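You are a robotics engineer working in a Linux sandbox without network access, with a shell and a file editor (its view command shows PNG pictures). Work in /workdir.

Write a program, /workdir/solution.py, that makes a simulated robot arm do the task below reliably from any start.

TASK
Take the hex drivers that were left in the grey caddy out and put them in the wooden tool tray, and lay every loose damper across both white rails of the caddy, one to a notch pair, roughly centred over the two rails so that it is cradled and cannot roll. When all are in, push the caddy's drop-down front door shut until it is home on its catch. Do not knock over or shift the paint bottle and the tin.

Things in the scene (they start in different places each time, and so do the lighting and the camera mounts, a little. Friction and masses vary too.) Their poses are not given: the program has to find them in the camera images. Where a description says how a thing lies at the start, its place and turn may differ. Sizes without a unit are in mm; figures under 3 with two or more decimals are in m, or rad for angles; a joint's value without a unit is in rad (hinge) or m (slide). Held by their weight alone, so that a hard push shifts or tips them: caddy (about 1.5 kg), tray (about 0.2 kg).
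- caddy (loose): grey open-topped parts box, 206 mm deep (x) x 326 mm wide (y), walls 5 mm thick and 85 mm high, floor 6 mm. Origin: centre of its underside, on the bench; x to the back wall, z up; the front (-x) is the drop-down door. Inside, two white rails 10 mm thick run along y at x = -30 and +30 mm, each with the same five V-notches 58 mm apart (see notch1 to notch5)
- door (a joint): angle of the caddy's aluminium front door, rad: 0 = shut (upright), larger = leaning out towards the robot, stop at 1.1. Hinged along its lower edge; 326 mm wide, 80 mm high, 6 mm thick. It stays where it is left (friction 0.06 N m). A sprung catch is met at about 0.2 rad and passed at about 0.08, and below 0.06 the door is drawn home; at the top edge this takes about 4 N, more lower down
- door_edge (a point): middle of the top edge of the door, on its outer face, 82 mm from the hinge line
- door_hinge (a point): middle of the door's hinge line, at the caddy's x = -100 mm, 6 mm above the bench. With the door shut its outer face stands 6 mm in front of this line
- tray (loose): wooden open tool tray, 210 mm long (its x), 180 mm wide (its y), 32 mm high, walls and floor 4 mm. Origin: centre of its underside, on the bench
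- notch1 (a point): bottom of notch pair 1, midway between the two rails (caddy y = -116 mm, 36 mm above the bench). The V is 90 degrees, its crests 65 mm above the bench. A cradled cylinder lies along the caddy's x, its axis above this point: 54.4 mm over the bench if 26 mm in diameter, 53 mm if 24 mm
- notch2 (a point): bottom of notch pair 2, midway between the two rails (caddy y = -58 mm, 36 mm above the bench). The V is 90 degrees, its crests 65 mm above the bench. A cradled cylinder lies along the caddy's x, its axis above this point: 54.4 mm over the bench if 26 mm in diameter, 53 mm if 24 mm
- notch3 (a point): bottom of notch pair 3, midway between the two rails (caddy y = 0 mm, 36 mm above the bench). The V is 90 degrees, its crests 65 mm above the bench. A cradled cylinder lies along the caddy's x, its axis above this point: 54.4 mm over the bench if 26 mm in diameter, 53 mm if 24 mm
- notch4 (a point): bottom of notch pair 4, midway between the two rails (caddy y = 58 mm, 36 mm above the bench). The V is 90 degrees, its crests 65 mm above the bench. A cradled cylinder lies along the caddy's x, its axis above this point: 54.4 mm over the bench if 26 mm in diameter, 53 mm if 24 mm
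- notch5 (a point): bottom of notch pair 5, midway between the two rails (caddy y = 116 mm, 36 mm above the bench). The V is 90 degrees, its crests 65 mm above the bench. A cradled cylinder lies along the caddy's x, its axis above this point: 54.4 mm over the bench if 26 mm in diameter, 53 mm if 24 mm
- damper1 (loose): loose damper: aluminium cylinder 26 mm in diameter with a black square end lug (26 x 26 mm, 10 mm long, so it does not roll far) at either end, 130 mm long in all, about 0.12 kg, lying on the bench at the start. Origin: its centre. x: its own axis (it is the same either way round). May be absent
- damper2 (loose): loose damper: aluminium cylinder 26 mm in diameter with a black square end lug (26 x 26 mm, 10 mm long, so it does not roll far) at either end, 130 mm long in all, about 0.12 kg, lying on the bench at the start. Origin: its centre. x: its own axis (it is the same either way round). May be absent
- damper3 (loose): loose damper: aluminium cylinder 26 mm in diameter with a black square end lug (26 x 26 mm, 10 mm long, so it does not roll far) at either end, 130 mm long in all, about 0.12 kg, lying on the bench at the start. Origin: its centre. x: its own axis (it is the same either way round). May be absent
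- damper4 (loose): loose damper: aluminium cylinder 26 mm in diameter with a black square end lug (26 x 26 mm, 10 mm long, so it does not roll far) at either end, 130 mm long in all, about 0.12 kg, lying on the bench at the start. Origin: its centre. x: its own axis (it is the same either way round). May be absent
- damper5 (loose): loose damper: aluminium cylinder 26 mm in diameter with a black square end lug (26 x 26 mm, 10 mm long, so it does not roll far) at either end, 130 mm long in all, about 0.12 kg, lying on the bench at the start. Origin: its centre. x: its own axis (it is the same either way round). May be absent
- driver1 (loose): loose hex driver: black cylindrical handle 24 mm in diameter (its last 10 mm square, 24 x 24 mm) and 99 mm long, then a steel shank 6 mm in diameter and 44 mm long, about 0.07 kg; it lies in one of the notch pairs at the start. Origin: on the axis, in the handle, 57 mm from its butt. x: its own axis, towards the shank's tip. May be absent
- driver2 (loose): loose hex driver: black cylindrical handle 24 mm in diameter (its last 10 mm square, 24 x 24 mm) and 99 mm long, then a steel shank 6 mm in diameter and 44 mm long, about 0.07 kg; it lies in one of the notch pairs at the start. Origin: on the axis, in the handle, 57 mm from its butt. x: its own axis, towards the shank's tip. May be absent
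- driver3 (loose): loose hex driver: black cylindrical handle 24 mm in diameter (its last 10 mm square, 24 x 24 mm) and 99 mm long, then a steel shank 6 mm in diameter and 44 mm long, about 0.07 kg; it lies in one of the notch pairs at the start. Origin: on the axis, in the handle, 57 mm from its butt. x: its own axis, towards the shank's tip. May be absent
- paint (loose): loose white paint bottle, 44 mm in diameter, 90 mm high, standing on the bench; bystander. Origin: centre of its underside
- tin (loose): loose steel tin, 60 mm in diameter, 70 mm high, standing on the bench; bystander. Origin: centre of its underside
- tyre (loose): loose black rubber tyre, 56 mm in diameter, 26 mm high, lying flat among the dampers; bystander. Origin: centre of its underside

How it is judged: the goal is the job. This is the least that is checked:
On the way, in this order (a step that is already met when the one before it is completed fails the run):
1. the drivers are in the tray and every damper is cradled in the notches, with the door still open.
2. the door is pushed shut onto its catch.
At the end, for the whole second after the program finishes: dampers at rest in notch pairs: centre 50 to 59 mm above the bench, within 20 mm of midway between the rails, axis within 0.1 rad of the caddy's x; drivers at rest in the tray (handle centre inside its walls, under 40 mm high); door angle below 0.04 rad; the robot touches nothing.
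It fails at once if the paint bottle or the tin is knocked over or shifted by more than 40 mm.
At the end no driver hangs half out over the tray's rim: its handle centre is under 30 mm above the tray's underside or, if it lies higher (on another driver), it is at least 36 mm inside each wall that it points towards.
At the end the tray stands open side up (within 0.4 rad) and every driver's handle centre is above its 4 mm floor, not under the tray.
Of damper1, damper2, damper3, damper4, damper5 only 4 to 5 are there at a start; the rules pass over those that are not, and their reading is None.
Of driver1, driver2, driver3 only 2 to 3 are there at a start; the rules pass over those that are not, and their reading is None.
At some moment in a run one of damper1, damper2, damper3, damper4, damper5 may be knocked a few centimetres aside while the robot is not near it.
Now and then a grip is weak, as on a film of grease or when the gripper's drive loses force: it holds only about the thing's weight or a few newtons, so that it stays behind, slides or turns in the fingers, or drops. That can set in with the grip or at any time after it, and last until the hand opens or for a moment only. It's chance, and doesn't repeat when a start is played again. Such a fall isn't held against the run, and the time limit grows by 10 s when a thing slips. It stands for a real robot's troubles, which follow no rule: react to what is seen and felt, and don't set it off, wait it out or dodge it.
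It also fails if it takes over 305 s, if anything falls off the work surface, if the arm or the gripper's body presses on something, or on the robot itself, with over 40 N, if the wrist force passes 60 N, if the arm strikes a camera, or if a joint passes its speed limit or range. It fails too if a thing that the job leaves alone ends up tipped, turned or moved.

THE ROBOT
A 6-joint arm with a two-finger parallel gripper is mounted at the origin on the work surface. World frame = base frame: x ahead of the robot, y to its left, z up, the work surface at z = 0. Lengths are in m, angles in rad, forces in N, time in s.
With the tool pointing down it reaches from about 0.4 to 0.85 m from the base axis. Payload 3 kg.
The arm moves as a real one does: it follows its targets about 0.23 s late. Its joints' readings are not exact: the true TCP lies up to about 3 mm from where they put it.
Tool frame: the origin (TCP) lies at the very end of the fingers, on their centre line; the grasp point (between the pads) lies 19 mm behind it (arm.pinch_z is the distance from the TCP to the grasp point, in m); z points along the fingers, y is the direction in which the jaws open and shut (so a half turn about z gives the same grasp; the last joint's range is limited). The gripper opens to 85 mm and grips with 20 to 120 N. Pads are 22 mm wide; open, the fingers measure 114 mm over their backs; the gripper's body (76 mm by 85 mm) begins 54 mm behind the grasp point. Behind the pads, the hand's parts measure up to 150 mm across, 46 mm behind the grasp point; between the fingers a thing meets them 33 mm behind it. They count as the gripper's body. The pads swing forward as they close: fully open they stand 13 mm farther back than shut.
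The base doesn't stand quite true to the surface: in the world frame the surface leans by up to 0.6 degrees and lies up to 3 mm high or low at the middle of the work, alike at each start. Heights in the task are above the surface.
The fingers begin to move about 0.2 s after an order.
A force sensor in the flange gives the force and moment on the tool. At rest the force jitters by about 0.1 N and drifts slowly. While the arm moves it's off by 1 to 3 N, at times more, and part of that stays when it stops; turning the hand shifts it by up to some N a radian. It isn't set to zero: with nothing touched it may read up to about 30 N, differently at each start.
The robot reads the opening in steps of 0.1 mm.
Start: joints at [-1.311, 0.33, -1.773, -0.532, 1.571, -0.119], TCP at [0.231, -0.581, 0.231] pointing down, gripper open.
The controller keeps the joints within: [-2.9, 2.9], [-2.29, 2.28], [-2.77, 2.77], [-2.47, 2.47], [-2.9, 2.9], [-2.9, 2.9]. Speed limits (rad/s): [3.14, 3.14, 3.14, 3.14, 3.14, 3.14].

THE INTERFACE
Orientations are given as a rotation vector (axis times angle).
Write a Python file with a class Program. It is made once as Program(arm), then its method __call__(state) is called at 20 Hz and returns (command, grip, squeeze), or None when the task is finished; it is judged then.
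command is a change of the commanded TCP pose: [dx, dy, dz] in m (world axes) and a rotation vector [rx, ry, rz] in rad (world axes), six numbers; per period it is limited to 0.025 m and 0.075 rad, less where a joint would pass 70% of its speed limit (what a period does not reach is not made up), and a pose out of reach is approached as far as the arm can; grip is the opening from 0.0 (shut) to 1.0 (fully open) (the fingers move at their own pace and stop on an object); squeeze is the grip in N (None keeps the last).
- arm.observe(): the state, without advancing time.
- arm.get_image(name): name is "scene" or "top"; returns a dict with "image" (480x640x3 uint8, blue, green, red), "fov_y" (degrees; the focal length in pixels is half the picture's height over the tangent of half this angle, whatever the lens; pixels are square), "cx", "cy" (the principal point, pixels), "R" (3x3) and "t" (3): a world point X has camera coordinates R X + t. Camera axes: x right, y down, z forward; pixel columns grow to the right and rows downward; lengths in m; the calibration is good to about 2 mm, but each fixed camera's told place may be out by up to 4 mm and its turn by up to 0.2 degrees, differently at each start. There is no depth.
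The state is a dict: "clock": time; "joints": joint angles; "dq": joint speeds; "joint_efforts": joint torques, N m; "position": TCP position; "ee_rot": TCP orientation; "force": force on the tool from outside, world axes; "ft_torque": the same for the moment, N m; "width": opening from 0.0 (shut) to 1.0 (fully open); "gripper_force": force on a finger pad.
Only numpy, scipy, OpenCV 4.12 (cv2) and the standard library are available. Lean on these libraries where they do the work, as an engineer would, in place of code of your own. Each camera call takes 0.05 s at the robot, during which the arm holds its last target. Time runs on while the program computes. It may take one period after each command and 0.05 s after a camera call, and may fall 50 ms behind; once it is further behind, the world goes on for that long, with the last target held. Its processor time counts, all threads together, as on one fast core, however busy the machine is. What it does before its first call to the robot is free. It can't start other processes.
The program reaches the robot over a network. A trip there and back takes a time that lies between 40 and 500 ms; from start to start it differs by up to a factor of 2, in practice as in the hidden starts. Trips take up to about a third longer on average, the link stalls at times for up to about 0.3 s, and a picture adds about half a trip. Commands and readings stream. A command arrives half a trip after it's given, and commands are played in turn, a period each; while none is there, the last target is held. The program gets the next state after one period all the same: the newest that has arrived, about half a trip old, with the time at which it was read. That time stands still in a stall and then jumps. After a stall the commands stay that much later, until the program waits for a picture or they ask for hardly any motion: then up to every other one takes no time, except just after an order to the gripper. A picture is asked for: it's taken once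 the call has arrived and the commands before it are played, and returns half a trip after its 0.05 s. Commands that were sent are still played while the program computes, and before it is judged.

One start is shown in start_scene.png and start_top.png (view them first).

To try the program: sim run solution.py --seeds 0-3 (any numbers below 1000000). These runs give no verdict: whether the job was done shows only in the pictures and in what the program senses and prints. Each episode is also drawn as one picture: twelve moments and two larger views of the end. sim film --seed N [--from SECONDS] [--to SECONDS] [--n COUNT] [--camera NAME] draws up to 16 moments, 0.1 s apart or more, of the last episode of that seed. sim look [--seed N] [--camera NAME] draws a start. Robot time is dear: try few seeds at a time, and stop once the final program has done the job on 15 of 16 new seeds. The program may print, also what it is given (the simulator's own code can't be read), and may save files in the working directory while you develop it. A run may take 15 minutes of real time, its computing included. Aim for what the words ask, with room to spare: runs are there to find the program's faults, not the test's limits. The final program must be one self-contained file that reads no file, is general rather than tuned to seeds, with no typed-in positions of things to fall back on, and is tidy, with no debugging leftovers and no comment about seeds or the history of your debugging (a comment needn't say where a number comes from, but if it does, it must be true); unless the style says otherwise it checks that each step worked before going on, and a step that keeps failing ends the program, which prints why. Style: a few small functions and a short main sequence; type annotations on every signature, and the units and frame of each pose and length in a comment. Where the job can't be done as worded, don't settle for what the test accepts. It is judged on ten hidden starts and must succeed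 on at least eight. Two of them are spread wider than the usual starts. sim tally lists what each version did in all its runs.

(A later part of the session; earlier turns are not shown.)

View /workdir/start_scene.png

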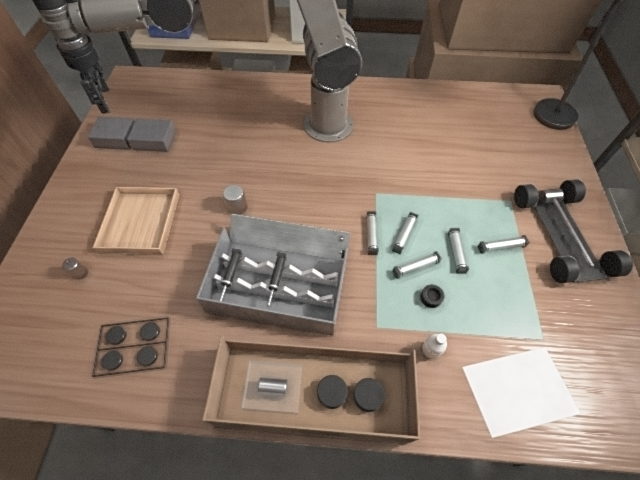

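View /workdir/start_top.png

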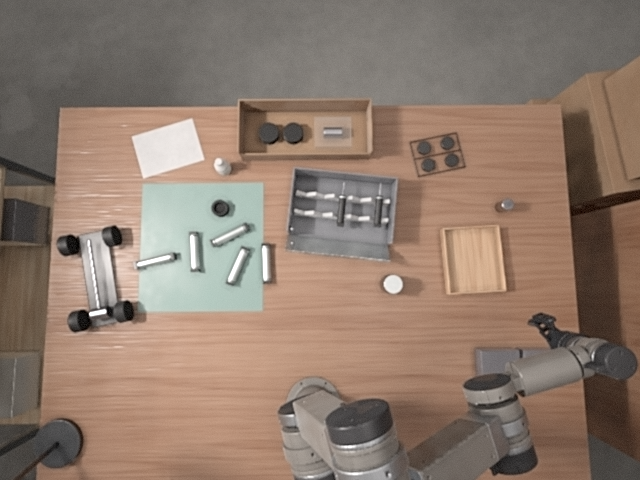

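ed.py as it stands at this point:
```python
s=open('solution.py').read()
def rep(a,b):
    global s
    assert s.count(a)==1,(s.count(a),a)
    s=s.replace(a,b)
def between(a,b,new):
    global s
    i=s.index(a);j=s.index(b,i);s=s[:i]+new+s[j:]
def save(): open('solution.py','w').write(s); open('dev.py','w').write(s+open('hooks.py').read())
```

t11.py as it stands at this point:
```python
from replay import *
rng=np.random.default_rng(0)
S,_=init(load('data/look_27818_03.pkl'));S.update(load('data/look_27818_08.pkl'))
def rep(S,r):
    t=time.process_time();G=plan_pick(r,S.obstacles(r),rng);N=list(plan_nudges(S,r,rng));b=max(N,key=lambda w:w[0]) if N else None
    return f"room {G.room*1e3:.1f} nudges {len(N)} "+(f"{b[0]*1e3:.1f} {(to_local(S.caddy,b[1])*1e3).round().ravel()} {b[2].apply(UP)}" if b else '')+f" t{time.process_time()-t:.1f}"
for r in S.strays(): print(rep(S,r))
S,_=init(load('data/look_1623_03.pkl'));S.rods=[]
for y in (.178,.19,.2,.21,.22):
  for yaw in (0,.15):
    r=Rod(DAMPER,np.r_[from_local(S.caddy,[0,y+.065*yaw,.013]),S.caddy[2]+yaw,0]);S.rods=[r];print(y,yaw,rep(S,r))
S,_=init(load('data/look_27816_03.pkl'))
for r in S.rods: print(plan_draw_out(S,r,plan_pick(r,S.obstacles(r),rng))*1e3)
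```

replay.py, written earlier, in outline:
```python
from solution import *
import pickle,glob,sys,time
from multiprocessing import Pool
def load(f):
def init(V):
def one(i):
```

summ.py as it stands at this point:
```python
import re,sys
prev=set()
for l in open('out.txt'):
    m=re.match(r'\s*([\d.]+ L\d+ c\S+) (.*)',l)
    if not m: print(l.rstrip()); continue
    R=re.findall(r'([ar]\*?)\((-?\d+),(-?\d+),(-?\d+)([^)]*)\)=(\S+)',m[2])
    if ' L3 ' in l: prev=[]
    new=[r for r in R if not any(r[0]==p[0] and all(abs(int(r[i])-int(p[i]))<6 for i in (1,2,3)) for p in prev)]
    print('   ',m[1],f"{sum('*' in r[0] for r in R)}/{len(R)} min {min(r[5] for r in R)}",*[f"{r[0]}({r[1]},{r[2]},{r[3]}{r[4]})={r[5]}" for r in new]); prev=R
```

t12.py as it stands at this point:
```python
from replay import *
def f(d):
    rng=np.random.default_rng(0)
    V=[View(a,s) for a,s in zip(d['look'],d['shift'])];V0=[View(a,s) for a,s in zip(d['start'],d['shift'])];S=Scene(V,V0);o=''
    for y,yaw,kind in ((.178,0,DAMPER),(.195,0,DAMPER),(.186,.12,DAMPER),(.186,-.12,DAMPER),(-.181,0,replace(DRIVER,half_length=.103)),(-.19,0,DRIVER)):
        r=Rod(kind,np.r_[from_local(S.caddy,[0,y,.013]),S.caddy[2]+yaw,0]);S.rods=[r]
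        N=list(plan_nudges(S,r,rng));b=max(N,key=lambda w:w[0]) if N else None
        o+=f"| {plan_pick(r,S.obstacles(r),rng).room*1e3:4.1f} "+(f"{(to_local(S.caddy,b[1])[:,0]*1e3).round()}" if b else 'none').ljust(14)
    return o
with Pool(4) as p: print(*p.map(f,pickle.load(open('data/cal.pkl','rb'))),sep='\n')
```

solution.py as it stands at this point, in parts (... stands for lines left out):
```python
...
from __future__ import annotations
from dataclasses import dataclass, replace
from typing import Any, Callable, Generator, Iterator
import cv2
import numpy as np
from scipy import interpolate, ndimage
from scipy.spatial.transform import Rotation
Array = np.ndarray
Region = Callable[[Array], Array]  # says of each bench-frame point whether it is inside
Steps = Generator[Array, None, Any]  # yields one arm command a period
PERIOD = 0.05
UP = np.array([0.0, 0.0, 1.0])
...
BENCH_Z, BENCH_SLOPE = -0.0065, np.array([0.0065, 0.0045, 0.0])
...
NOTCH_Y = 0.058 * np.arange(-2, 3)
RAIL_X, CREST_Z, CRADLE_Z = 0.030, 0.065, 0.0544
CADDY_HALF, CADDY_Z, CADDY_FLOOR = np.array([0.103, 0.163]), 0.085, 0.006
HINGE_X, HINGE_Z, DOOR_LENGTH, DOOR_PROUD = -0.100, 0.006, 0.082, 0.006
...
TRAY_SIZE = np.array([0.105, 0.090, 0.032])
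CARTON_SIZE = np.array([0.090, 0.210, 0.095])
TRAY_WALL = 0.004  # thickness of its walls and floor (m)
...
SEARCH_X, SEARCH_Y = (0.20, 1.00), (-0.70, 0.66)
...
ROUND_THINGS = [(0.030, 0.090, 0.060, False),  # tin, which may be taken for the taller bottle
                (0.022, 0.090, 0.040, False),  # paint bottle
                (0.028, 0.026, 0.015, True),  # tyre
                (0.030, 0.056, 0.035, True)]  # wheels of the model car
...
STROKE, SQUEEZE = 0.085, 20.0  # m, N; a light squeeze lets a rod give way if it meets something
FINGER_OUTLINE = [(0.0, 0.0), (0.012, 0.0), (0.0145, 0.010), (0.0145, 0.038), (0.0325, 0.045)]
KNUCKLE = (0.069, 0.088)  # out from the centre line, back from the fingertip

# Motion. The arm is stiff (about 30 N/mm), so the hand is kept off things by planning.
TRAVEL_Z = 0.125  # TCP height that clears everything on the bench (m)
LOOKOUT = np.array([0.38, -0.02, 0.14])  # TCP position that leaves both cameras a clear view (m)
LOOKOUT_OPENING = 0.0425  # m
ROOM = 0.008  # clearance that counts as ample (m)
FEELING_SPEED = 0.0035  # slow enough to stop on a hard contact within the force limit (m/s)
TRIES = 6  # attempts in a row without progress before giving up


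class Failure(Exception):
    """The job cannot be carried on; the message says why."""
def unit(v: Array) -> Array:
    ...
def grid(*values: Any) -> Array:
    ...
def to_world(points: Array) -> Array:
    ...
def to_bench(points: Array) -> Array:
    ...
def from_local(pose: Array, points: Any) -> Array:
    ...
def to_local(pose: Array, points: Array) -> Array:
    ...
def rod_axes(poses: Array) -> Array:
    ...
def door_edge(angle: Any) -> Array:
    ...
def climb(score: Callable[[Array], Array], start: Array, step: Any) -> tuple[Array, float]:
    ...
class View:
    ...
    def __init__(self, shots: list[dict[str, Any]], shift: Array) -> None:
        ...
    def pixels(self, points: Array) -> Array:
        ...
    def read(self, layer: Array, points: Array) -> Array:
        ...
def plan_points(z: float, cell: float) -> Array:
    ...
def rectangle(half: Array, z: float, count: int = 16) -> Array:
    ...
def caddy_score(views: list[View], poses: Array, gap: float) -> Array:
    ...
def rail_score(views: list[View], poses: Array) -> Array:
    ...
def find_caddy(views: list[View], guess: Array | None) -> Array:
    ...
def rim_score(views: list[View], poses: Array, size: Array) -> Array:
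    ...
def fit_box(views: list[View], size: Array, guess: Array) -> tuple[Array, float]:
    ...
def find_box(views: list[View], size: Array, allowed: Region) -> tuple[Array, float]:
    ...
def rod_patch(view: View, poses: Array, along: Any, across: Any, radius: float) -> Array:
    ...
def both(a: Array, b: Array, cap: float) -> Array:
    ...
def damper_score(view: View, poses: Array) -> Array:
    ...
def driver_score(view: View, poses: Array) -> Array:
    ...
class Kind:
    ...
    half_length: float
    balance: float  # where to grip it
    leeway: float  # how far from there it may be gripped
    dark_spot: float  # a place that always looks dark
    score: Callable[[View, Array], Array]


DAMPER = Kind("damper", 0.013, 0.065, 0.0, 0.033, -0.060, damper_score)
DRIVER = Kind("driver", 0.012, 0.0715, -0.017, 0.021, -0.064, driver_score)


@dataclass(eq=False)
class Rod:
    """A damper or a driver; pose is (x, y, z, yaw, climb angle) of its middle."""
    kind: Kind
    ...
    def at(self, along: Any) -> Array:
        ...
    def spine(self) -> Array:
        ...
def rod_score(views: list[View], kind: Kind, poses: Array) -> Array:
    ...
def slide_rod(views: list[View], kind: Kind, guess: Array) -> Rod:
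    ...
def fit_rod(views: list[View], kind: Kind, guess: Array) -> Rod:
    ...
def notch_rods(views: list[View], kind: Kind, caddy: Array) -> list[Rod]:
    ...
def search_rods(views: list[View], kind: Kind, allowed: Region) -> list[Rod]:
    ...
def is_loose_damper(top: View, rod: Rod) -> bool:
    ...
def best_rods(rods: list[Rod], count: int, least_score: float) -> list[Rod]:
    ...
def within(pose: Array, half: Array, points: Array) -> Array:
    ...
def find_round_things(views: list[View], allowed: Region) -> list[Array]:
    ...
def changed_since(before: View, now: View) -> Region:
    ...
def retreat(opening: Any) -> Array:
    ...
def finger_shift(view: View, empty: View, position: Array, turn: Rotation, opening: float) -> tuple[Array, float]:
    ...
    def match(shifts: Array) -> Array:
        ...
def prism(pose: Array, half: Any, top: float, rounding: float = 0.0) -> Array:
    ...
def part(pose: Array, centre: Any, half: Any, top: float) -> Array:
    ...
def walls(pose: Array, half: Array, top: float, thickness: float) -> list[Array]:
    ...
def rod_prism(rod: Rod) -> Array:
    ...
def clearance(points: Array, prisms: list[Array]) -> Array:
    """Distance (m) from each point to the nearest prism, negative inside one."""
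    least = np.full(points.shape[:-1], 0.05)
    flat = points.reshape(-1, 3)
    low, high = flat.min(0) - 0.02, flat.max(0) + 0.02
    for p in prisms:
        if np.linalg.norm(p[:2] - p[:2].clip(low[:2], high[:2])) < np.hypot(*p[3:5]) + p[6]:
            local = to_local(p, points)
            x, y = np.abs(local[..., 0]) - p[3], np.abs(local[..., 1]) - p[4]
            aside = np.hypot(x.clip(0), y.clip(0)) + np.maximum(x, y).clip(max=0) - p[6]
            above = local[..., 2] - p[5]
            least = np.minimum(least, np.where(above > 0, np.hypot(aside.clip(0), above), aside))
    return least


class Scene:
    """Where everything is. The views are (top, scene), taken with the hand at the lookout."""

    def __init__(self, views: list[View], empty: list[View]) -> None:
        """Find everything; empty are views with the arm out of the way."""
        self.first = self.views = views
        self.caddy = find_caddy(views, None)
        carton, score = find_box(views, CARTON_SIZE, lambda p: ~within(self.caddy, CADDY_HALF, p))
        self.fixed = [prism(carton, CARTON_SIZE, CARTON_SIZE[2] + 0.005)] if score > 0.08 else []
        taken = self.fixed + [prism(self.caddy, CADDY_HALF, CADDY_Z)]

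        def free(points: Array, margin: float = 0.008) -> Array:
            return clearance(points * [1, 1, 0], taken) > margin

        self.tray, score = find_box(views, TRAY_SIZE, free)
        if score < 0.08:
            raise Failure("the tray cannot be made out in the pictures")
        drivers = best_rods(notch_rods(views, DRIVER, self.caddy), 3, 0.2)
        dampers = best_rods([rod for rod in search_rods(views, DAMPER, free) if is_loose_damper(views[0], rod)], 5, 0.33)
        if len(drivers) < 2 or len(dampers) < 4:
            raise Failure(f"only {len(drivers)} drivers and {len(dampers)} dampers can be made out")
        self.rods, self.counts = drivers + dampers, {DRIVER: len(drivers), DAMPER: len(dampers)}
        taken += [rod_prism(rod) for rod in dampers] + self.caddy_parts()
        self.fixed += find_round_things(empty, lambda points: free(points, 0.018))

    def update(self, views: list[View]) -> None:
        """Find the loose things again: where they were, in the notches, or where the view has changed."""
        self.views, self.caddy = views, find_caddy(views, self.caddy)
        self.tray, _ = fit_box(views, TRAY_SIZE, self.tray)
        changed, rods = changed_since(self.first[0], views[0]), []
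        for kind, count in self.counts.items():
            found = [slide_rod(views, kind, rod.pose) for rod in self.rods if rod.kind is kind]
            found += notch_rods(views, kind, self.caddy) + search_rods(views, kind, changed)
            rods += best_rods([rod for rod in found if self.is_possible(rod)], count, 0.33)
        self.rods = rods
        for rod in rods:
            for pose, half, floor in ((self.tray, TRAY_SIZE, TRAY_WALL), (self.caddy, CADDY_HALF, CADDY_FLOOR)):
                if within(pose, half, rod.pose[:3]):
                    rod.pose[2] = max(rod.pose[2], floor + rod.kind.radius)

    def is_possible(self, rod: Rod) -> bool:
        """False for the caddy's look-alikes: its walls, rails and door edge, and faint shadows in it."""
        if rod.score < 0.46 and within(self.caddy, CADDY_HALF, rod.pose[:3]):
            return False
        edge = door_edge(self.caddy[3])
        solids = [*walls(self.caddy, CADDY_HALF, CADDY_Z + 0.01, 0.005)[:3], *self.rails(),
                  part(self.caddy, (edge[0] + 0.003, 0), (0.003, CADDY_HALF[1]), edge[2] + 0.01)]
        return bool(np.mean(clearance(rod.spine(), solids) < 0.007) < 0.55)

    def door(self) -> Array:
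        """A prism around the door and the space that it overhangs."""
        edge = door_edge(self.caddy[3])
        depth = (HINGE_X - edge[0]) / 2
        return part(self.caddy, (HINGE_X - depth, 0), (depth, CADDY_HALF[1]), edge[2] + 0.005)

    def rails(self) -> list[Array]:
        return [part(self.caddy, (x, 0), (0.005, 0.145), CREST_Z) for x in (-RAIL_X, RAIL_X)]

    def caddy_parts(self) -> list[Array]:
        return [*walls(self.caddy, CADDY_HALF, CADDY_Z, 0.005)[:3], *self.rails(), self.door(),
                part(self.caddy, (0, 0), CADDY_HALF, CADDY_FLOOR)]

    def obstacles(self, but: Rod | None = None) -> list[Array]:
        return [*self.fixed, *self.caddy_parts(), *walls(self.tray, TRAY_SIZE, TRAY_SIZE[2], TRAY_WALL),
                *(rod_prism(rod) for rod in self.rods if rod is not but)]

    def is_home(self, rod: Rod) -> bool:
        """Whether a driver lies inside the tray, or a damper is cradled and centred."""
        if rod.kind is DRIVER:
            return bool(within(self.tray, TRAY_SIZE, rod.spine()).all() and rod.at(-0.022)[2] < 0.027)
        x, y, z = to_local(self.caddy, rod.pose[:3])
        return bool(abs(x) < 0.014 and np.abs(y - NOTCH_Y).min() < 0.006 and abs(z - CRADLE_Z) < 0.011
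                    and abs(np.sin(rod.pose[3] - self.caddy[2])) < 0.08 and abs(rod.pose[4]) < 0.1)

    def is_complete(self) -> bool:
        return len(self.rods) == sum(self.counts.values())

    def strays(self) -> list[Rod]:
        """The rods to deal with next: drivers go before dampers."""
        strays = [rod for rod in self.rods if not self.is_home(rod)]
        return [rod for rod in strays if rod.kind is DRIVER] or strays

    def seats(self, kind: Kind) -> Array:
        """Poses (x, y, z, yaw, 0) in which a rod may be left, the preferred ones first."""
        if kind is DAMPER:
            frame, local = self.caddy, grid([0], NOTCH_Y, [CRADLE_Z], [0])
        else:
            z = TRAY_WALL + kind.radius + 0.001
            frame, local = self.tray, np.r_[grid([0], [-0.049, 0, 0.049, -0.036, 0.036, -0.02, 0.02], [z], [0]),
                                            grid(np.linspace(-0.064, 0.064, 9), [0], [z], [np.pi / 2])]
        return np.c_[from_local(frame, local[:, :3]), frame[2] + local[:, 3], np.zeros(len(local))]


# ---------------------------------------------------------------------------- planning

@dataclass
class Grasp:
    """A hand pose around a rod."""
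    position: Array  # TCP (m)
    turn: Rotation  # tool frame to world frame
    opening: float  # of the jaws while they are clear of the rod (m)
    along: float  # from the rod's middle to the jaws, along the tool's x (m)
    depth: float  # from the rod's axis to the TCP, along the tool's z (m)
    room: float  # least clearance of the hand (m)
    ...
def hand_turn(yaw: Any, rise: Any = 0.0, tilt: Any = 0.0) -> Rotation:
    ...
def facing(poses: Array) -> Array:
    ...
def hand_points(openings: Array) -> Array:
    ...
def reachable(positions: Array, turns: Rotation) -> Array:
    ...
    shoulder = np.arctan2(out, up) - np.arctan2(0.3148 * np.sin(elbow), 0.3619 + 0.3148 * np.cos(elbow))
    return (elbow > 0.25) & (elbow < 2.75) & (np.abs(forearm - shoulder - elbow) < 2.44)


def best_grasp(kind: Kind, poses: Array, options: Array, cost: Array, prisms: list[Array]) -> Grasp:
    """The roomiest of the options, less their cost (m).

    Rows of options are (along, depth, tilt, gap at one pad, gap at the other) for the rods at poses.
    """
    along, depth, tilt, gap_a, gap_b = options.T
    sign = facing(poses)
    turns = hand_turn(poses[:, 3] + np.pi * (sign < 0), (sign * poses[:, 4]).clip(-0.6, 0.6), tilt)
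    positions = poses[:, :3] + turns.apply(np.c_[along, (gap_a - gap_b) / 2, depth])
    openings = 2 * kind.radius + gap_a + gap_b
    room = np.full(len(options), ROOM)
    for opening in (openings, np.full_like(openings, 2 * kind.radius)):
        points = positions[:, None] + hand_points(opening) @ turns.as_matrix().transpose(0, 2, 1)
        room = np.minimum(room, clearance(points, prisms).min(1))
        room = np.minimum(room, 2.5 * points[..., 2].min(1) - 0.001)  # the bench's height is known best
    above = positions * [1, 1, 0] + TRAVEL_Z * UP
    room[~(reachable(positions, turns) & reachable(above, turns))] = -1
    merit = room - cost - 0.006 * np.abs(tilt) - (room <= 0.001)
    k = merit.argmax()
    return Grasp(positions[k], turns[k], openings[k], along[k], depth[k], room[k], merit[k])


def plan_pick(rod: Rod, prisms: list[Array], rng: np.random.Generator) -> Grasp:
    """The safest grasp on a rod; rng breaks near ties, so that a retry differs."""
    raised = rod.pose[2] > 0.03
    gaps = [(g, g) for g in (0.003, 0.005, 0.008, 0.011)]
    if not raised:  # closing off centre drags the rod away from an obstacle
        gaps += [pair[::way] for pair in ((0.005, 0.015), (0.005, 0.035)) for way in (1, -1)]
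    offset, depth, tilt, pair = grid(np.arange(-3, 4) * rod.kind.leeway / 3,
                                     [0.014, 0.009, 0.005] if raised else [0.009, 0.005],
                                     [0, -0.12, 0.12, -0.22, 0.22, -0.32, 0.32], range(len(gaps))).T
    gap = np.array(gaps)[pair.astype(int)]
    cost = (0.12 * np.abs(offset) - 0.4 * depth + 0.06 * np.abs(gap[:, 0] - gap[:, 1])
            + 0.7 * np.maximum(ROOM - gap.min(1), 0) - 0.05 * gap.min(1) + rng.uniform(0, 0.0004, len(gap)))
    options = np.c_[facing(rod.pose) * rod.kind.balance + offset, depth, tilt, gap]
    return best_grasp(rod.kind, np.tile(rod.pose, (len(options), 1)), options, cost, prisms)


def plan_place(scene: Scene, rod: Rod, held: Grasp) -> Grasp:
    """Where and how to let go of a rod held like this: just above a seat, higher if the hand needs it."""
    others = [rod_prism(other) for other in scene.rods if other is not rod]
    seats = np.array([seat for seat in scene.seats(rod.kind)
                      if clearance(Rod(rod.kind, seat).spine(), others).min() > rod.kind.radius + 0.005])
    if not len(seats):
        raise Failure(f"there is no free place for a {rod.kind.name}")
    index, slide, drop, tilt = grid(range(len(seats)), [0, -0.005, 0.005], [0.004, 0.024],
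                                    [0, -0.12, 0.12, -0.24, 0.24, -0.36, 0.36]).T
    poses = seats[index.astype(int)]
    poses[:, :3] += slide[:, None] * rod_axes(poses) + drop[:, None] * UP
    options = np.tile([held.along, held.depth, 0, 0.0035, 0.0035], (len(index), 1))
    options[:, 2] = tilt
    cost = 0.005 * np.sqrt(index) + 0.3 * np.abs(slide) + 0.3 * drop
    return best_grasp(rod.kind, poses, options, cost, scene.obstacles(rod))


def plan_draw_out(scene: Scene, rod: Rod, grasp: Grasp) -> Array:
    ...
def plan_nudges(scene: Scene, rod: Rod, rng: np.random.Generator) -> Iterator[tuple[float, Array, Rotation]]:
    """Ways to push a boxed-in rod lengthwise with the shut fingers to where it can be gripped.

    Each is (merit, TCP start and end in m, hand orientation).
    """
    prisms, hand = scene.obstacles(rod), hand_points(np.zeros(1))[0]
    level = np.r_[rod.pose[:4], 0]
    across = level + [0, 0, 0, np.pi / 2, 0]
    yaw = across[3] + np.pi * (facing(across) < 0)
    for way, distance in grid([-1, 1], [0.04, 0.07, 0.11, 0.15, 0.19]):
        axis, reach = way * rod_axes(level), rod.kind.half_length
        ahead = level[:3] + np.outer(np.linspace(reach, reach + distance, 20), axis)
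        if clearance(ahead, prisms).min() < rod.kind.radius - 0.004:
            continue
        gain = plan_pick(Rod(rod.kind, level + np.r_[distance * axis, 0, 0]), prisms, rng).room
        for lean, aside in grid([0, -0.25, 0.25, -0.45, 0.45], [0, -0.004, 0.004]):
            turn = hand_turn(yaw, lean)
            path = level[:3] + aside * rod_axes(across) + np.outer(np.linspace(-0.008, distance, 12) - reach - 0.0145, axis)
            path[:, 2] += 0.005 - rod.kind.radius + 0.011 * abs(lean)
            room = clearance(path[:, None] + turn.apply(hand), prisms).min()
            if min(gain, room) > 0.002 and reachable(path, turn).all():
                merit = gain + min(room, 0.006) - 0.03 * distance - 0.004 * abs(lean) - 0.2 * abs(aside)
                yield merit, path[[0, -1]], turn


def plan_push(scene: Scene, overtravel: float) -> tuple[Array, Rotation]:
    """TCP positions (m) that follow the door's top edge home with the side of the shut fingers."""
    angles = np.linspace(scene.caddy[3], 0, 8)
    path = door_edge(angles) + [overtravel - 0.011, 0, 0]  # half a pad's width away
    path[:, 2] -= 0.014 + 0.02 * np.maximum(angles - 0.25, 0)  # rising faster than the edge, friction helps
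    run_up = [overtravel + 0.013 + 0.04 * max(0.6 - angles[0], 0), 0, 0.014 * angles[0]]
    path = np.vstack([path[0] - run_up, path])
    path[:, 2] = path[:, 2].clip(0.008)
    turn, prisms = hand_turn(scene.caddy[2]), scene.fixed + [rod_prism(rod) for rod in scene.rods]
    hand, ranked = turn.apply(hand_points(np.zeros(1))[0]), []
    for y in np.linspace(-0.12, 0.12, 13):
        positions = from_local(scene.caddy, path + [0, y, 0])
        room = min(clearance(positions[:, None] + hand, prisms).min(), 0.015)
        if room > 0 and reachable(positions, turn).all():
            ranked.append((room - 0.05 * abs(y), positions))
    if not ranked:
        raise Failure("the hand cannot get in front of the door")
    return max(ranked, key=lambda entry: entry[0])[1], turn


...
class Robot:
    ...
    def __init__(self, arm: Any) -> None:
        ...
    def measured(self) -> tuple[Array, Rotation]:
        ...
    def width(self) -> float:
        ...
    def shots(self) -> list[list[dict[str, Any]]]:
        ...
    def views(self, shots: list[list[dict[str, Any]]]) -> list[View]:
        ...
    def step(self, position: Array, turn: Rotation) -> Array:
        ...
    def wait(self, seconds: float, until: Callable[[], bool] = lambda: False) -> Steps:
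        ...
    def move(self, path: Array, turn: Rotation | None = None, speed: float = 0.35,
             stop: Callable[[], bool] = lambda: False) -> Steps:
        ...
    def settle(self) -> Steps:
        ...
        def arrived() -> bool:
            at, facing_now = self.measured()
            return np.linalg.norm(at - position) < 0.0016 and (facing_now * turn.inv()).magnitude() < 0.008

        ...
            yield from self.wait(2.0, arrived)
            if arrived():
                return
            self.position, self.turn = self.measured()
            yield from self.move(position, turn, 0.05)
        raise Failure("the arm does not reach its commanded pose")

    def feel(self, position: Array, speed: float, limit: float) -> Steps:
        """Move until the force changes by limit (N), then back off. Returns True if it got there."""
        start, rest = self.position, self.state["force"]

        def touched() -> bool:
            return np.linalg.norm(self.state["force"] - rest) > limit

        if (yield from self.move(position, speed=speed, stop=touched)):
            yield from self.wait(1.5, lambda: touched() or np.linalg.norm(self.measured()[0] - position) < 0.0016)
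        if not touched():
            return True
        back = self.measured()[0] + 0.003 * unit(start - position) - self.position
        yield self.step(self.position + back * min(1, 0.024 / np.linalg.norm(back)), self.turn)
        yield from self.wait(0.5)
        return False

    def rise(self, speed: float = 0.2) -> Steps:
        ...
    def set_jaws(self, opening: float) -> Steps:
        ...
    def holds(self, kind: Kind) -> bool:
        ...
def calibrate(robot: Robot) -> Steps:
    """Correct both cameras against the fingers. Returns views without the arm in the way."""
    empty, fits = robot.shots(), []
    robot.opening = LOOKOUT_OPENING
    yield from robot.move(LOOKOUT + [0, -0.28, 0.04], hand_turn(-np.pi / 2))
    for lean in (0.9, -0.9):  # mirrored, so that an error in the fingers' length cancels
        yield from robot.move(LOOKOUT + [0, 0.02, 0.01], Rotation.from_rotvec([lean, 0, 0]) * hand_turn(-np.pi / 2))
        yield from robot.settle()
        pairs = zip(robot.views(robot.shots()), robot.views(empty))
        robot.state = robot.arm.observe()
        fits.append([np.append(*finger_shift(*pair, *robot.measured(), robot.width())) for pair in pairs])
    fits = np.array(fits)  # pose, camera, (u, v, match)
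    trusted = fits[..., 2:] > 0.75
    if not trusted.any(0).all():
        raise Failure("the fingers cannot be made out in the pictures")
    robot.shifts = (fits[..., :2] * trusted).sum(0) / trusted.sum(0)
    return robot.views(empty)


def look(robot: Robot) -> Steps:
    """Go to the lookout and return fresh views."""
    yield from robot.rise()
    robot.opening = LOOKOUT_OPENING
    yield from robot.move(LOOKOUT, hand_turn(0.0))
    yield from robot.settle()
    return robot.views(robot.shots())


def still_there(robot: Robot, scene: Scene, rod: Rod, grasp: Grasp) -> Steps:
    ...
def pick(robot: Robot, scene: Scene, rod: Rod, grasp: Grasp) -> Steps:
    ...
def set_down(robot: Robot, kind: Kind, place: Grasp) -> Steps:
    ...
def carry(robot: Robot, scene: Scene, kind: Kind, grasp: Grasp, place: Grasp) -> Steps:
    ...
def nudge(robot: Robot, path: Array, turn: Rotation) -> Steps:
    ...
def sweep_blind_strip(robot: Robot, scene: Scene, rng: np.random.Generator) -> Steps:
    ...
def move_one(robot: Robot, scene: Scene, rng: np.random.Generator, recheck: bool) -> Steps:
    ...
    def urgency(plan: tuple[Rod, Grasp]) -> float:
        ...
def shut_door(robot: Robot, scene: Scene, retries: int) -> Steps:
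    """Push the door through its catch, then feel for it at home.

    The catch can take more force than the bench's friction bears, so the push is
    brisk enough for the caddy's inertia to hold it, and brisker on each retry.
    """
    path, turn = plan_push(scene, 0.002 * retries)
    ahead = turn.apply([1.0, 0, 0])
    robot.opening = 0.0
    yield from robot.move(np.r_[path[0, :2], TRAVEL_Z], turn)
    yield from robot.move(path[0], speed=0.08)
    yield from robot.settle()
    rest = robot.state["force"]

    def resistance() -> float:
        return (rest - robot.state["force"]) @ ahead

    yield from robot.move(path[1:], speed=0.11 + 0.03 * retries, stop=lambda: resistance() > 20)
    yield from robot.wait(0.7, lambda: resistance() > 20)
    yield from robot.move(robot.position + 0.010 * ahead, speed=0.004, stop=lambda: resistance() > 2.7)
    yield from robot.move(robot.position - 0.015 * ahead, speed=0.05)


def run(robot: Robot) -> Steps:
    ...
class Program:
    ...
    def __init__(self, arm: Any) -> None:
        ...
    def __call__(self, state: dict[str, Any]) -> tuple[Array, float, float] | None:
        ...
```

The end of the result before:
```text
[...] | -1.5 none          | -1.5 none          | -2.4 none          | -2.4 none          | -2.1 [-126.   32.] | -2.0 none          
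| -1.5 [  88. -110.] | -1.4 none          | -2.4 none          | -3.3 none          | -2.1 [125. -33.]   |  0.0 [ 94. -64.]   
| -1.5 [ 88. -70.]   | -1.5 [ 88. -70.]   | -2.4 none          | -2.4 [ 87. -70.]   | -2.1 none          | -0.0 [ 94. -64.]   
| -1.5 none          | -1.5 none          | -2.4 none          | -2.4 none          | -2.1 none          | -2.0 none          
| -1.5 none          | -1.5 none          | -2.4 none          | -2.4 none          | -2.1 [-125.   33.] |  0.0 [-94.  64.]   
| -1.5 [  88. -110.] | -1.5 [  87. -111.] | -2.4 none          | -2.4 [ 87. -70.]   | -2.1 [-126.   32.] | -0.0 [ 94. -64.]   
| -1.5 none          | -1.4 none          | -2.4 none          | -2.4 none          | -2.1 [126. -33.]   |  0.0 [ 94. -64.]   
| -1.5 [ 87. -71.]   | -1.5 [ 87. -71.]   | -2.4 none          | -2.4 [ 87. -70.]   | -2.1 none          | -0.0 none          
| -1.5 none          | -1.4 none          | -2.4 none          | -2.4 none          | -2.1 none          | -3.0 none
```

```bash
cd /workdir; python3 - <<'E'
from ed import *
between("    prisms, hand = scene.obstacles(rod), hand_points","def plan_push",'''    prisms, hand, reach = scene.obstacles(rod), hand_points(np.zeros(1))[0], rod.kind.half_length
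    lean, tilt, aside = grid([0, -0.25, 0.25, -0.45, 0.45], [0, -0.35, 0.35], [0, -0.004, 0.004]).T
    for way, veer, distance in grid([-1, 1], [0, -0.13, 0.13], [0.04, 0.07, 0.11, 0.15, 0.19]):
        heading = rod.pose[3] + veer + np.pi * (way < 0)  # veering, it slides along what it lies against
        frame = np.r_[rod.at(-way * reach)[:2], heading]  # at the end that is pushed
        ahead = from_local(frame, grid(2 * reach + np.linspace(0, distance, 20), [0], [rod.pose[2]]))
        if clearance(ahead, prisms).min() < rod.kind.radius - 0.004:
            continue
        moved = Rod(rod.kind, np.r_[from_local(frame, [reach + distance, 0, rod.pose[2]]), rod.pose[3] + veer, 0])
        across = moved.pose + [0, 0, 0, np.pi / 2, 0]
        turns = hand_turn(across[3] + np.pi * (facing(across) < 0), lean, tilt)
        z = rod.pose[2] - rod.kind.radius + 0.005 + 0.011 * (np.abs(lean) + np.abs(tilt))
        x = np.linspace(-0.008, distance, 12)[:, None] - 0.0145  # the fingers' backs do the pushing
        paths = from_local(frame, np.stack(np.broadcast_arrays(x, aside, z), -1))
        room = clearance(paths[:, :, None] + hand @ turns.as_matrix().transpose(0, 2, 1), prisms).min((0, 2))
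        room[~reachable(paths, turns).all(0)] = -1
        merit = np.minimum(room, 0.006) - 0.004 * (np.abs(lean) + np.abs(tilt)) - 0.2 * np.abs(aside)
        k = merit.argmax()
        if room[k] > 0.002 and (gain := plan_pick(moved, prisms, rng).room) > 0.003:
            yield merit[k] + gain - 0.03 * distance - 0.03 * abs(veer), paths[[0, -1], k], turns[k]


''')
save()
E
sed -i 's/o+=f"| /t=time.process_time();o+=f"| /' t12.py; time OMP_NUM_THREADS=1 python3 t12.py;  OMP_NUM_THREADS=1 python3 t11.py | head -3
```

```text
| -1.5 none          | -1.5 none          | -3.1 none          | -2.4 none          | -2.1 none          | -0.0 [ 94. -64.]   
| -1.5 none          | -1.5 none          | -2.4 none          | -2.4 none          | -2.1 [-125.   33.] |  0.0 [-94.  64.]   
| -1.5 [  87. -111.] | -1.4 [  88. -110.] | -2.4 [  87. -111.] | -2.4 [ 87. -70.]   | -2.1 [-126.   32.] | -0.0 [-94.  64.]   
| -1.5 [ 87. -71.]   | -1.4 [ 87. -71.]   | -2.4 [ 87. -71.]   | -3.1 [ 87. -70.]   | -2.1 [126. -32.]   | -0.0 [ 94. -64.]   
| -1.5 [  87. -111.] | -1.4 none          | -3.1 [  87. -111.] | -3.1 [ 87. -70.]   | -3.0 [-125.   33.] |  0.0 [-94. 104.]   
| -1.5 none          | -1.4 [ 88. -70.]   | -2.4 [ 87. -71.]   | -2.4 none          | -2.1 none          | -2.0 none          
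| -1.5 [  88. -110.] | -1.4 [  88. -110.] | -3.1 [  87. -111.] | -3.1 [ 87. -70.]   | -3.0 none          | -2.0 none          
| -1.5 [ 88. -70.]   | -1.4 [ 88. -70.]   | -2.4 [ 87. -71.]   | -3.1 [ 87. -70.]   | -3.0 [-126.   33.] | -2.0 [-94. 104.]   
| -1.5 [  88. -110.] | -1.4 none          | -2.4 none          | -3.3 [  87. -111.] | -2.1 [126. -32.]   | -0.0 [ 94. -64.]   
| -1.5 [ 88. -70.]   | -1.4 [ 87. -70.]   | -2.4 [ 87. -71.]   | -3.1 [ 87. -70.]   | -2.1 [125. -33.]   | -0.0 [ 94. -64.]   
| -1.5 [ 87. -70.]   | -1.4 [ 88. -70.]   | -2.4 [  87. -111.] | -3.1 [ 87. -70.]   | -2.1 none          | -2.0 none          
| -1.5 none          | -1.4 none          | -2.4 none          | -2.4 none          | -2.1 [-125.   32.] |  0.0 [-94.  64.]   
| -1.5 [  88. -110.] | -1.4 [  87. -111.] | -2.4 [  87. -111.] | -2.4 [ 87. -70.]   | -2.1 [-126.   32.] | -0.0 [ 94. -64.]   
| -1.5 [  88. -111.] | -1.4 [  88. -110.] | -3.1 [  87. -111.] | -2.4 [  87. -111.] | -2.1 [126. -33.]   |  0.0 [ 94. -64.]   
| -1.5 [ 87. -71.]   | -1.4 [ 87. -70.]   | -2.4 [ 87. -71.]   | -3.1 [ 87. -70.]   | -2.1 none          | -2.0 none          
| -1.5 [ 88. -70.]   | -1.4 [ 88. -70.]   | -3.1 [ 87. -71.]   | -2.4 [ 87. -71.]   | -2.1 none          | -2.0 none          
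room -11.4 nudges 17 12.0 [ 35. 381.   5.  -0. 348.   5.] [-0. -0. -1.] t1.1
room -11.4 nudges 19 12.0 [-101.  304.    5.  -66.  337.    5.] [-0. -0. -1.] t1.0
0.178 0 room -1.5 nudges 0  t0.2

real	0m31.191s
user	1m53.502s
sys	0m3.120s
```

```bash
cd /workdir; python3 - <<'E'
from ed import *
between("    def feel(self","    def rise(",'''    def feel(self, position: Array, speed: float, limit: float, abort: Callable[[], bool] = lambda: False) -> Steps:
        """Move to a position (m). If the force changes by limit (N), or on abort, back off and return False."""
        start, rest = self.position, self.state["force"]

        def halted() -> bool:
            return np.linalg.norm(self.state["force"] - rest) > limit or abort()

        if (yield from self.move(position, speed=speed, stop=halted)):
            yield from self.wait(1.5, lambda: halted() or np.linalg.norm(self.measured()[0] - position) < ARRIVED)
        if not halted():
            return True
        back = self.measured()[0] + 0.003 * unit(start - position) - self.position
        yield self.step(self.position + back * min(1, 0.024 / np.linalg.norm(back)), self.turn)
        yield from self.wait(0.5)
        return False

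''')
rep("np.linalg.norm(at - position) < 0.0016","np.linalg.norm(at - position) < ARRIVED")
rep("ROOM = 0.008","ARRIVED = 0.0016  # distance from a target that counts as there (m)\nROOM = 0.008")
between("    yield from robot.settle()\n    arrived = yield","def carry",'''    def lost() -> bool:
        return not robot.holds(kind)

    def loose() -> bool:
        return robot.width() < 2 * kind.radius - 0.003 or robot.state["gripper_force"] < SQUEEZE / 2

    yield from robot.settle()
    above = place.position + (place.depth + kind.radius + 0.004) * UP  # shut fingers would clear a fallen rod
    if not (yield from robot.feel(above, 0.08, 14.0, lost)) and not lost():
        return False
    if not loose() and not (yield from robot.feel(place.position, 0.025, 12.0, loose)):
        if not loose() and robot.position[2] > place.position[2] + 0.018:
            return False
    yield from robot.set_jaws(place.opening)
    return True


''')
# lean about the jaws' axis
rep("    room: float  # least","    lean: float  # of the hand along the rod, about the tool's y (rad)\n    room: float  # least")
rep("(along, depth, tilt, gap at one pad, gap at the other) for the rods at poses.","(along, depth, lean, tilt, gap at one pad, gap at the other) for the rods\n    at poses; tilt (rad) is about the rod's axis.")
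between("    along, depth, tilt, gap_a","    openings = 2 * kind",'''    along, depth, lean, tilt, gap_a, gap_b = options.T
    sign = facing(poses)
    square = hand_turn(poses[:, 3] + np.pi * (sign < 0), (sign * poses[:, 4]).clip(-0.6, 0.6), tilt)
    turns = square * Rotation.from_rotvec(np.outer(lean, [0, 1, 0]))
    positions = poses[:, :3] + square.apply(np.c_[along, (gap_a - gap_b) / 2, 0 * along]) + turns.apply(np.outer(depth, UP))
''')
rep("0.006 * np.abs(tilt) - (room","0.006 * np.abs(tilt) - 0.01 * np.abs(lean) - (room")
rep("depth[k], room[k]","depth[k], lean[k], room[k]")
rep('''    options = np.c_[facing(rod.pose) * rod.kind.balance + offset, depth, tilt, gap]
    return best_grasp(rod.kind, np.tile(rod.pose, (len(options), 1)), options, cost, prisms)
''','''    along, poses, grasps = facing(rod.pose) * rod.kind.balance + offset, np.tile(rod.pose, (len(gap), 1)), []
    for lean in (0.0, -0.3, 0.3):  # leaning reaches closer to the base
        grasps.append(best_grasp(rod.kind, poses, np.c_[along, depth, 0 * tilt + lean, tilt, gap], cost, prisms))
        if grasps[0].room > 0.003:
            break
    return max(grasps, key=lambda grasp: grasp.merit)
''')
rep("[held.along, held.depth, 0, 0.0035, 0.0035]","[held.along, held.depth, held.lean, 0, 0.0035, 0.0035]")
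rep("options[:, 2] = tilt","options[:, 3] = tilt")
between("    turn, prisms = hand_turn(scene.caddy[2])","# ----",'''    prisms, hand, ways = scene.fixed + [rod_prism(rod) for rod in scene.rods], hand_points(np.zeros(1))[0], []
    for y, lean in grid(np.linspace(-0.12, 0.12, 13), [0, 0.25]):  # leaning reaches closer to the base
        positions = from_local(scene.caddy, path + [-0.016 * lean, y, 0.008 * lean])
        turn = hand_turn(scene.caddy[2], -lean)
        room = min(clearance(positions[:, None] + turn.apply(hand), prisms).min(), 0.015)
        if room > 0.001 and reachable(positions, turn).all():
            ways.append((room - 0.05 * abs(y) - 0.02 * lean, positions, turn))
    if not ways:
        raise Failure("the hand cannot get in front of the door")
    return max(ways, key=lambda way: way[0])[1:]


''')
rep("ahead = turn.apply([1.0, 0, 0])","ahead = np.array([np.cos(scene.caddy[2]), np.sin(scene.caddy[2]), 0])")
rep("yield from robot.move(LOOKOUT + [0, 0.02, 0.01], Rotation","yield from robot.move(SHOW_HAND, Rotation")
rep("LOOKOUT + [0, -0.28, 0.04]","SHOW_HAND + [0.02, -0.3, 0.01]")
rep("LOOKOUT_OPENING = ","SHOW_HAND = np.array([0.36, 0.0, 0.165])  # TCP position with bare wood behind it for both cameras (m)\nLOOKOUT_OPENING = ")
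rep('''            rods += best_rods([rod for rod in found if self.is_possible(rod)], count, 0.33)
''','''            found = [rod for rod in found if self.is_possible(rod)]
            self.counts[kind] = max(count, len(best_rods(found, kind.most, 0.7)))
            rods += best_rods(found, self.counts[kind], 0.33)
''')
rep("    name: str\n","    name: str\n    most: int  # how many there can be\n")
rep('"damper", 0.013','"damper", 5, 0.013');rep('"driver", 0.012','"driver", 3, 0.012')
rep("self.caddy), 3, 0.2)","self.caddy), DRIVER.most, 0.25)")
rep('''        dampers = best_rods([rod for rod in search_rods(views, DAMPER, free) if is_loose_damper(views[0], rod)], 5, 0.33)
''','''        finds = [rod for rod in search_rods(views, DAMPER, free) if is_loose_damper(views[0], rod)]
        dampers = best_rods(finds, DAMPER.most, 0.33)
''')
save()
E
python3 - <<'E'
from replay import *
rng=np.random.default_rng(0)
print('lean sign',hand_turn(0,-.25).apply(UP))
for lean in (0,.25): print([r for r in np.arange(.3,.45,.005) if reachable(np.array([r,0,.02]),hand_turn(0,-lean))][0])
d=pickle.load(open('data/cal.pkl','rb'))[2];V=[View(a,s) for a,s in zip(d['look'],d['shift'])];S=Scene(V,[View(a,s) for a,s in zip(d['start'],d['shift'])])
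for r in (.34,.36,.38,.40,.84,.88):
    o=[]
    for yaw in (0,.7,1.4,2.2):
        R=Rod(DAMPER,np.array([r*.77,r*.64,.013,yaw,0]));S.rods=[R];G=plan_pick(R,[],rng);P=plan_place(S,R,G);o.append(f"{G.room*1e3:.0f} lean {G.lean} place {P.room*1e3:.0f}")
    print(r,o)
m=[]
for f in glob.glob('data/log_*'):
    v=[e['gripper_force'] for e in pickle.load(open(f,'rb')) if 'set_down/feel' in e['where']]; m.append(min(v,default=99))
print(np.sort(m))
E
sim run dev.py --seeds 100-103 > out.txt; python3 summ.py
```

```text
lean sign [-0.25 -0.   -0.97]
0.38000000000000006
0.315
0.34 ['6 lean 0.0 place 8', '8 lean 0.0 place 5', '6 lean 0.0 place 8', '6 lean 0.0 place 8']
0.36 ['8 lean 0.0 place 8', '8 lean 0.0 place 5', '8 lean 0.0 place 8', '8 lean 0.0 place 8']
0.38 ['8 lean 0.0 place 7', '8 lean 0.0 place 7', '8 lean 0.0 place 7', '8 lean 0.0 place 7']
0.4 ['8 lean 0.0 place 7', '8 lean 0.0 place 7', '8 lean 0.0 place 7', '8 lean 0.0 place 7']
0.84 ['8 lean 0.0 place 7', '8 lean 0.0 place 7', '8 lean 0.0 place 7', '8 lean 0.0 place 7']
0.88 ['8 lean 0.0 place 7', '8 lean 0.0 place 7', '8 lean 0.0 place 7', '8 lean 0.0 place 7']
[12.21 14.72 19.59 20.05 20.16 20.28 20.4  20.53 20.7  20.85 20.88 20.98 20.99 21.05 21.06 21.15 21.16 21.2  99.   99.   99.   99.  ]
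seed 100: ran (17.47 s, 2.98 s of it while the program computed)
  peaks (forces smoothed over 0.04 s; joint_speed as a share of its limit): {'wrist_N': 0.93, 'joint_speed': 0.52}
  printed:
    Gave up: only 2 drivers and 3 dampers can be made out.
seed 101: ran (171.75 s, 21.74 s of it while the program computed)
  peaks (forces smoothed over 0.04 s; joint_speed as a share of its limit): {'wrist_N': 4.74, 'joint_speed': 0.52}
  printed:
    id 1187 shifts [-1.  -0.2  1.   1.1]
    12.6 L3 c(626,-114,0.023,d0.85) 0/8 min 0.66 a(-135,364,13)=1.08 a(14,371,13)=1.00 a(-38,483,13)=0.97 a(-206,531,13)=0.92 a(-107,624,13)=0.88 r(13,-116,53)=0.80 r(12,1,53)=0.66 r(6,59,53)=0.73
    32.6 L4 c(626,-114,0.023,d0.85) 1/8 min 0.75 a(-174,344,13)=1.08 r*(1,-51,16)=1.02
    49.6 L5 c(626,-114,0.024,d0.85) 2/8 min 0.74 r*(-1,-0,16)=0.97
    67.0 L6 c(625,-114,0.024,d0.85) 3/8 min 0.85 r*(0,49,16)=1.00
    85.1 L7 c(625,-114,0.023,d0.85) 4/8 min 0.85 a*(2,-115,54)=0.94
    102.9 L8 c(626,-114,0.025,d0.85) 5/8 min 0.85 a*(0,-57,54)=0.92
    120.9 L9 c(626,-114,0.024,d0.85) 6/8 min 0.85 a*(0,1,54)=0.90
    139.3 L10 c(626,-114,0.024,d0.86) 7/8 min 0.86 a*(1,60,54)=0.88
    157.7 L11 c(626,-114,0.025,d0.85) 8/8 min 0.92 a*(1,117,54)=0.99
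    167.7 L12 c(630,-114,0.024,d0.06) 8/8 min 0.93
    Done: the drivers are in the tray, the dampers are cradled and the door is shut.
seed 102: ran (191.03 s, 25.41 s of it while the program computed)
  peaks (forces smoothed over 0.04 s; joint_speed as a share of its limit): {'wrist_N': 5.09, 'joint_speed': 0.51}
  printed:
    id 1188 shifts [-1.7 -1.1  0.6 -0.4]
    13.3 L3 c(615,-56,-0.050,d0.85) 0/8 min 0.70 a(2,219,13)=1.07 a(-177,283,13)=1.10 a(-90,353,13)=1.00 a(-300,413,13)=0.90 a(-179,431,13)=0.92 r(17,-115,53)=0.83 r(15,1,53)=0.70 r(7,59,53)=0.77
    32.2 L4 c(615,-56,-0.050,d0.85) 1/8 min 0.79 r*(0,-48,16)=0.88
            tight [room 8.0 al -17 d 14 op 40 tilt 0.22] [room 6.0 al -17 d 14 op 31 tilt 0.00]
    48.1 L5 c(615,-56,-0.049,d0.85) 2/8 min 0.75 r*(-1,1,16)=0.90
            tight [room 8.0 al -10 d 14 op 46 tilt 0.00] [room 5.5 al -10 d 14 op 31 tilt 0.00]
    65.0 L6 c(615,-56,-0.047,d0.85) 3/8 min 0.75 r*(1,50,16)=0.75
    83.6 L7 c(615,-56,-0.049,d0.85) 4/8 min 0.75 a*(2,-116,54)=0.96
    101.6 L8 c(615,-56,-0.046,d0.85) 5/8 min 0.76 a*(2,-56,54)=0.90
    120.1 L9 c(615,-56,-0.047,d0.85) 6/8 min 0.75 a*(2,3,54)=0.92
            tight [room 6.1 al 0 d 5 op 48 tilt 0.22] [room 8.0 al 0 d 5 op 33 tilt 0.00]
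    136.8 L10 c(615,-56,-0.049,d0.86) 7/8 min 0.76 a*(0,60,54)=0.93
    158.0 L11 c(615,-56,-0.047,d0.86) 7/8 min 0.76 a(-360,450,13)=0.99
            tight [room 5.7 al -33 d 9 op 48 tilt 0.00] [room 4.6 al -33 d 9 op 33 tilt 0.00]
    176.3 L12 c(615,-56,-0.049,d0.86) 8/8 min 0.75 a*(-0,117,54)=0.99
    186.6 L13 c(620,-56,-0.045,d0.04) 8/8 min 0.75
    Done: the drivers are in the tray, the dampers are cradled and the door is shut.
seed 103: ran (148.65 s, 18.2 s of it while the program computed)
  peaks (forces smoothed over 0.04 s; joint_speed as a share of its limit): {'wrist_N': 5.38, 'joint_speed': 0.52}
  printed:
    id 1191 shifts [-2.7 -0.2 -1.   0.5]
    13.0 L3 c(607,-6,0.084,d0.72) 0/7 min 0.56 a(-72,242,13)=1.08 a(-204,257,13)=0.89 a(-112,352,13)=0.98 a(-10,362,13)=0.98 r(6,-117,53)=0.56 r(11,-0,53)=0.72 r(5,58,53)=0.63
    31.5 L4 c(607,-6,0.085,d0.72) 1/7 min 0.61 a(-192,215,13)=0.86 r*(2,-46,16)=0.96
            tight [room 8.0 al -10 d 14 op 46 tilt 0.00] [room 4.2 al -10 d 14 op 31 tilt 0.00]
    48.2 L5 c(607,-5,0.086,d0.72) 2/7 min 0.59 r*(2,3,16)=1.08
            tight [room 7.2 al -10 d 14 op 40 tilt 0.22] [room 4.5 al -10 d 14 op 31 tilt 0.00]
    64.1 L6 c(607,-4,0.086,d0.72) 3/7 min 0.86 r*(0,53,16)=0.89
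    82.1 L7 c(607,-4,0.086,d0.72) 4/7 min 0.86 a*(1,-116,54)=1.01
    99.9 L8 c(607,-4,0.085,d0.72) 5/7 min 0.89 a*(-0,-58,54)=0.93
    117.5 L9 c(607,-4,0.086,d0.72) 6/7 min 0.89 a*(1,0,54)=0.96
    135.1 L10 c(607,-4,0.086,d0.72) 7/7 min 0.89 a*(0,58,54)=0.97
    144.4 L11 c(610,-4,0.084,d0.04) 7/7 min 0.89
    Done: the drivers are in the tray, the dampers are cradled and the door is shut.
seed 100 drawn, picture: /workdir/pics/film_64_100.png
seed 101 drawn, picture: /workdir/pics/film_64_101.png
seed 102 drawn, picture: /workdir/pics/film_64_102.png
seed 103 drawn, picture: /workdir/pics/film_64_103.png
4 run
```

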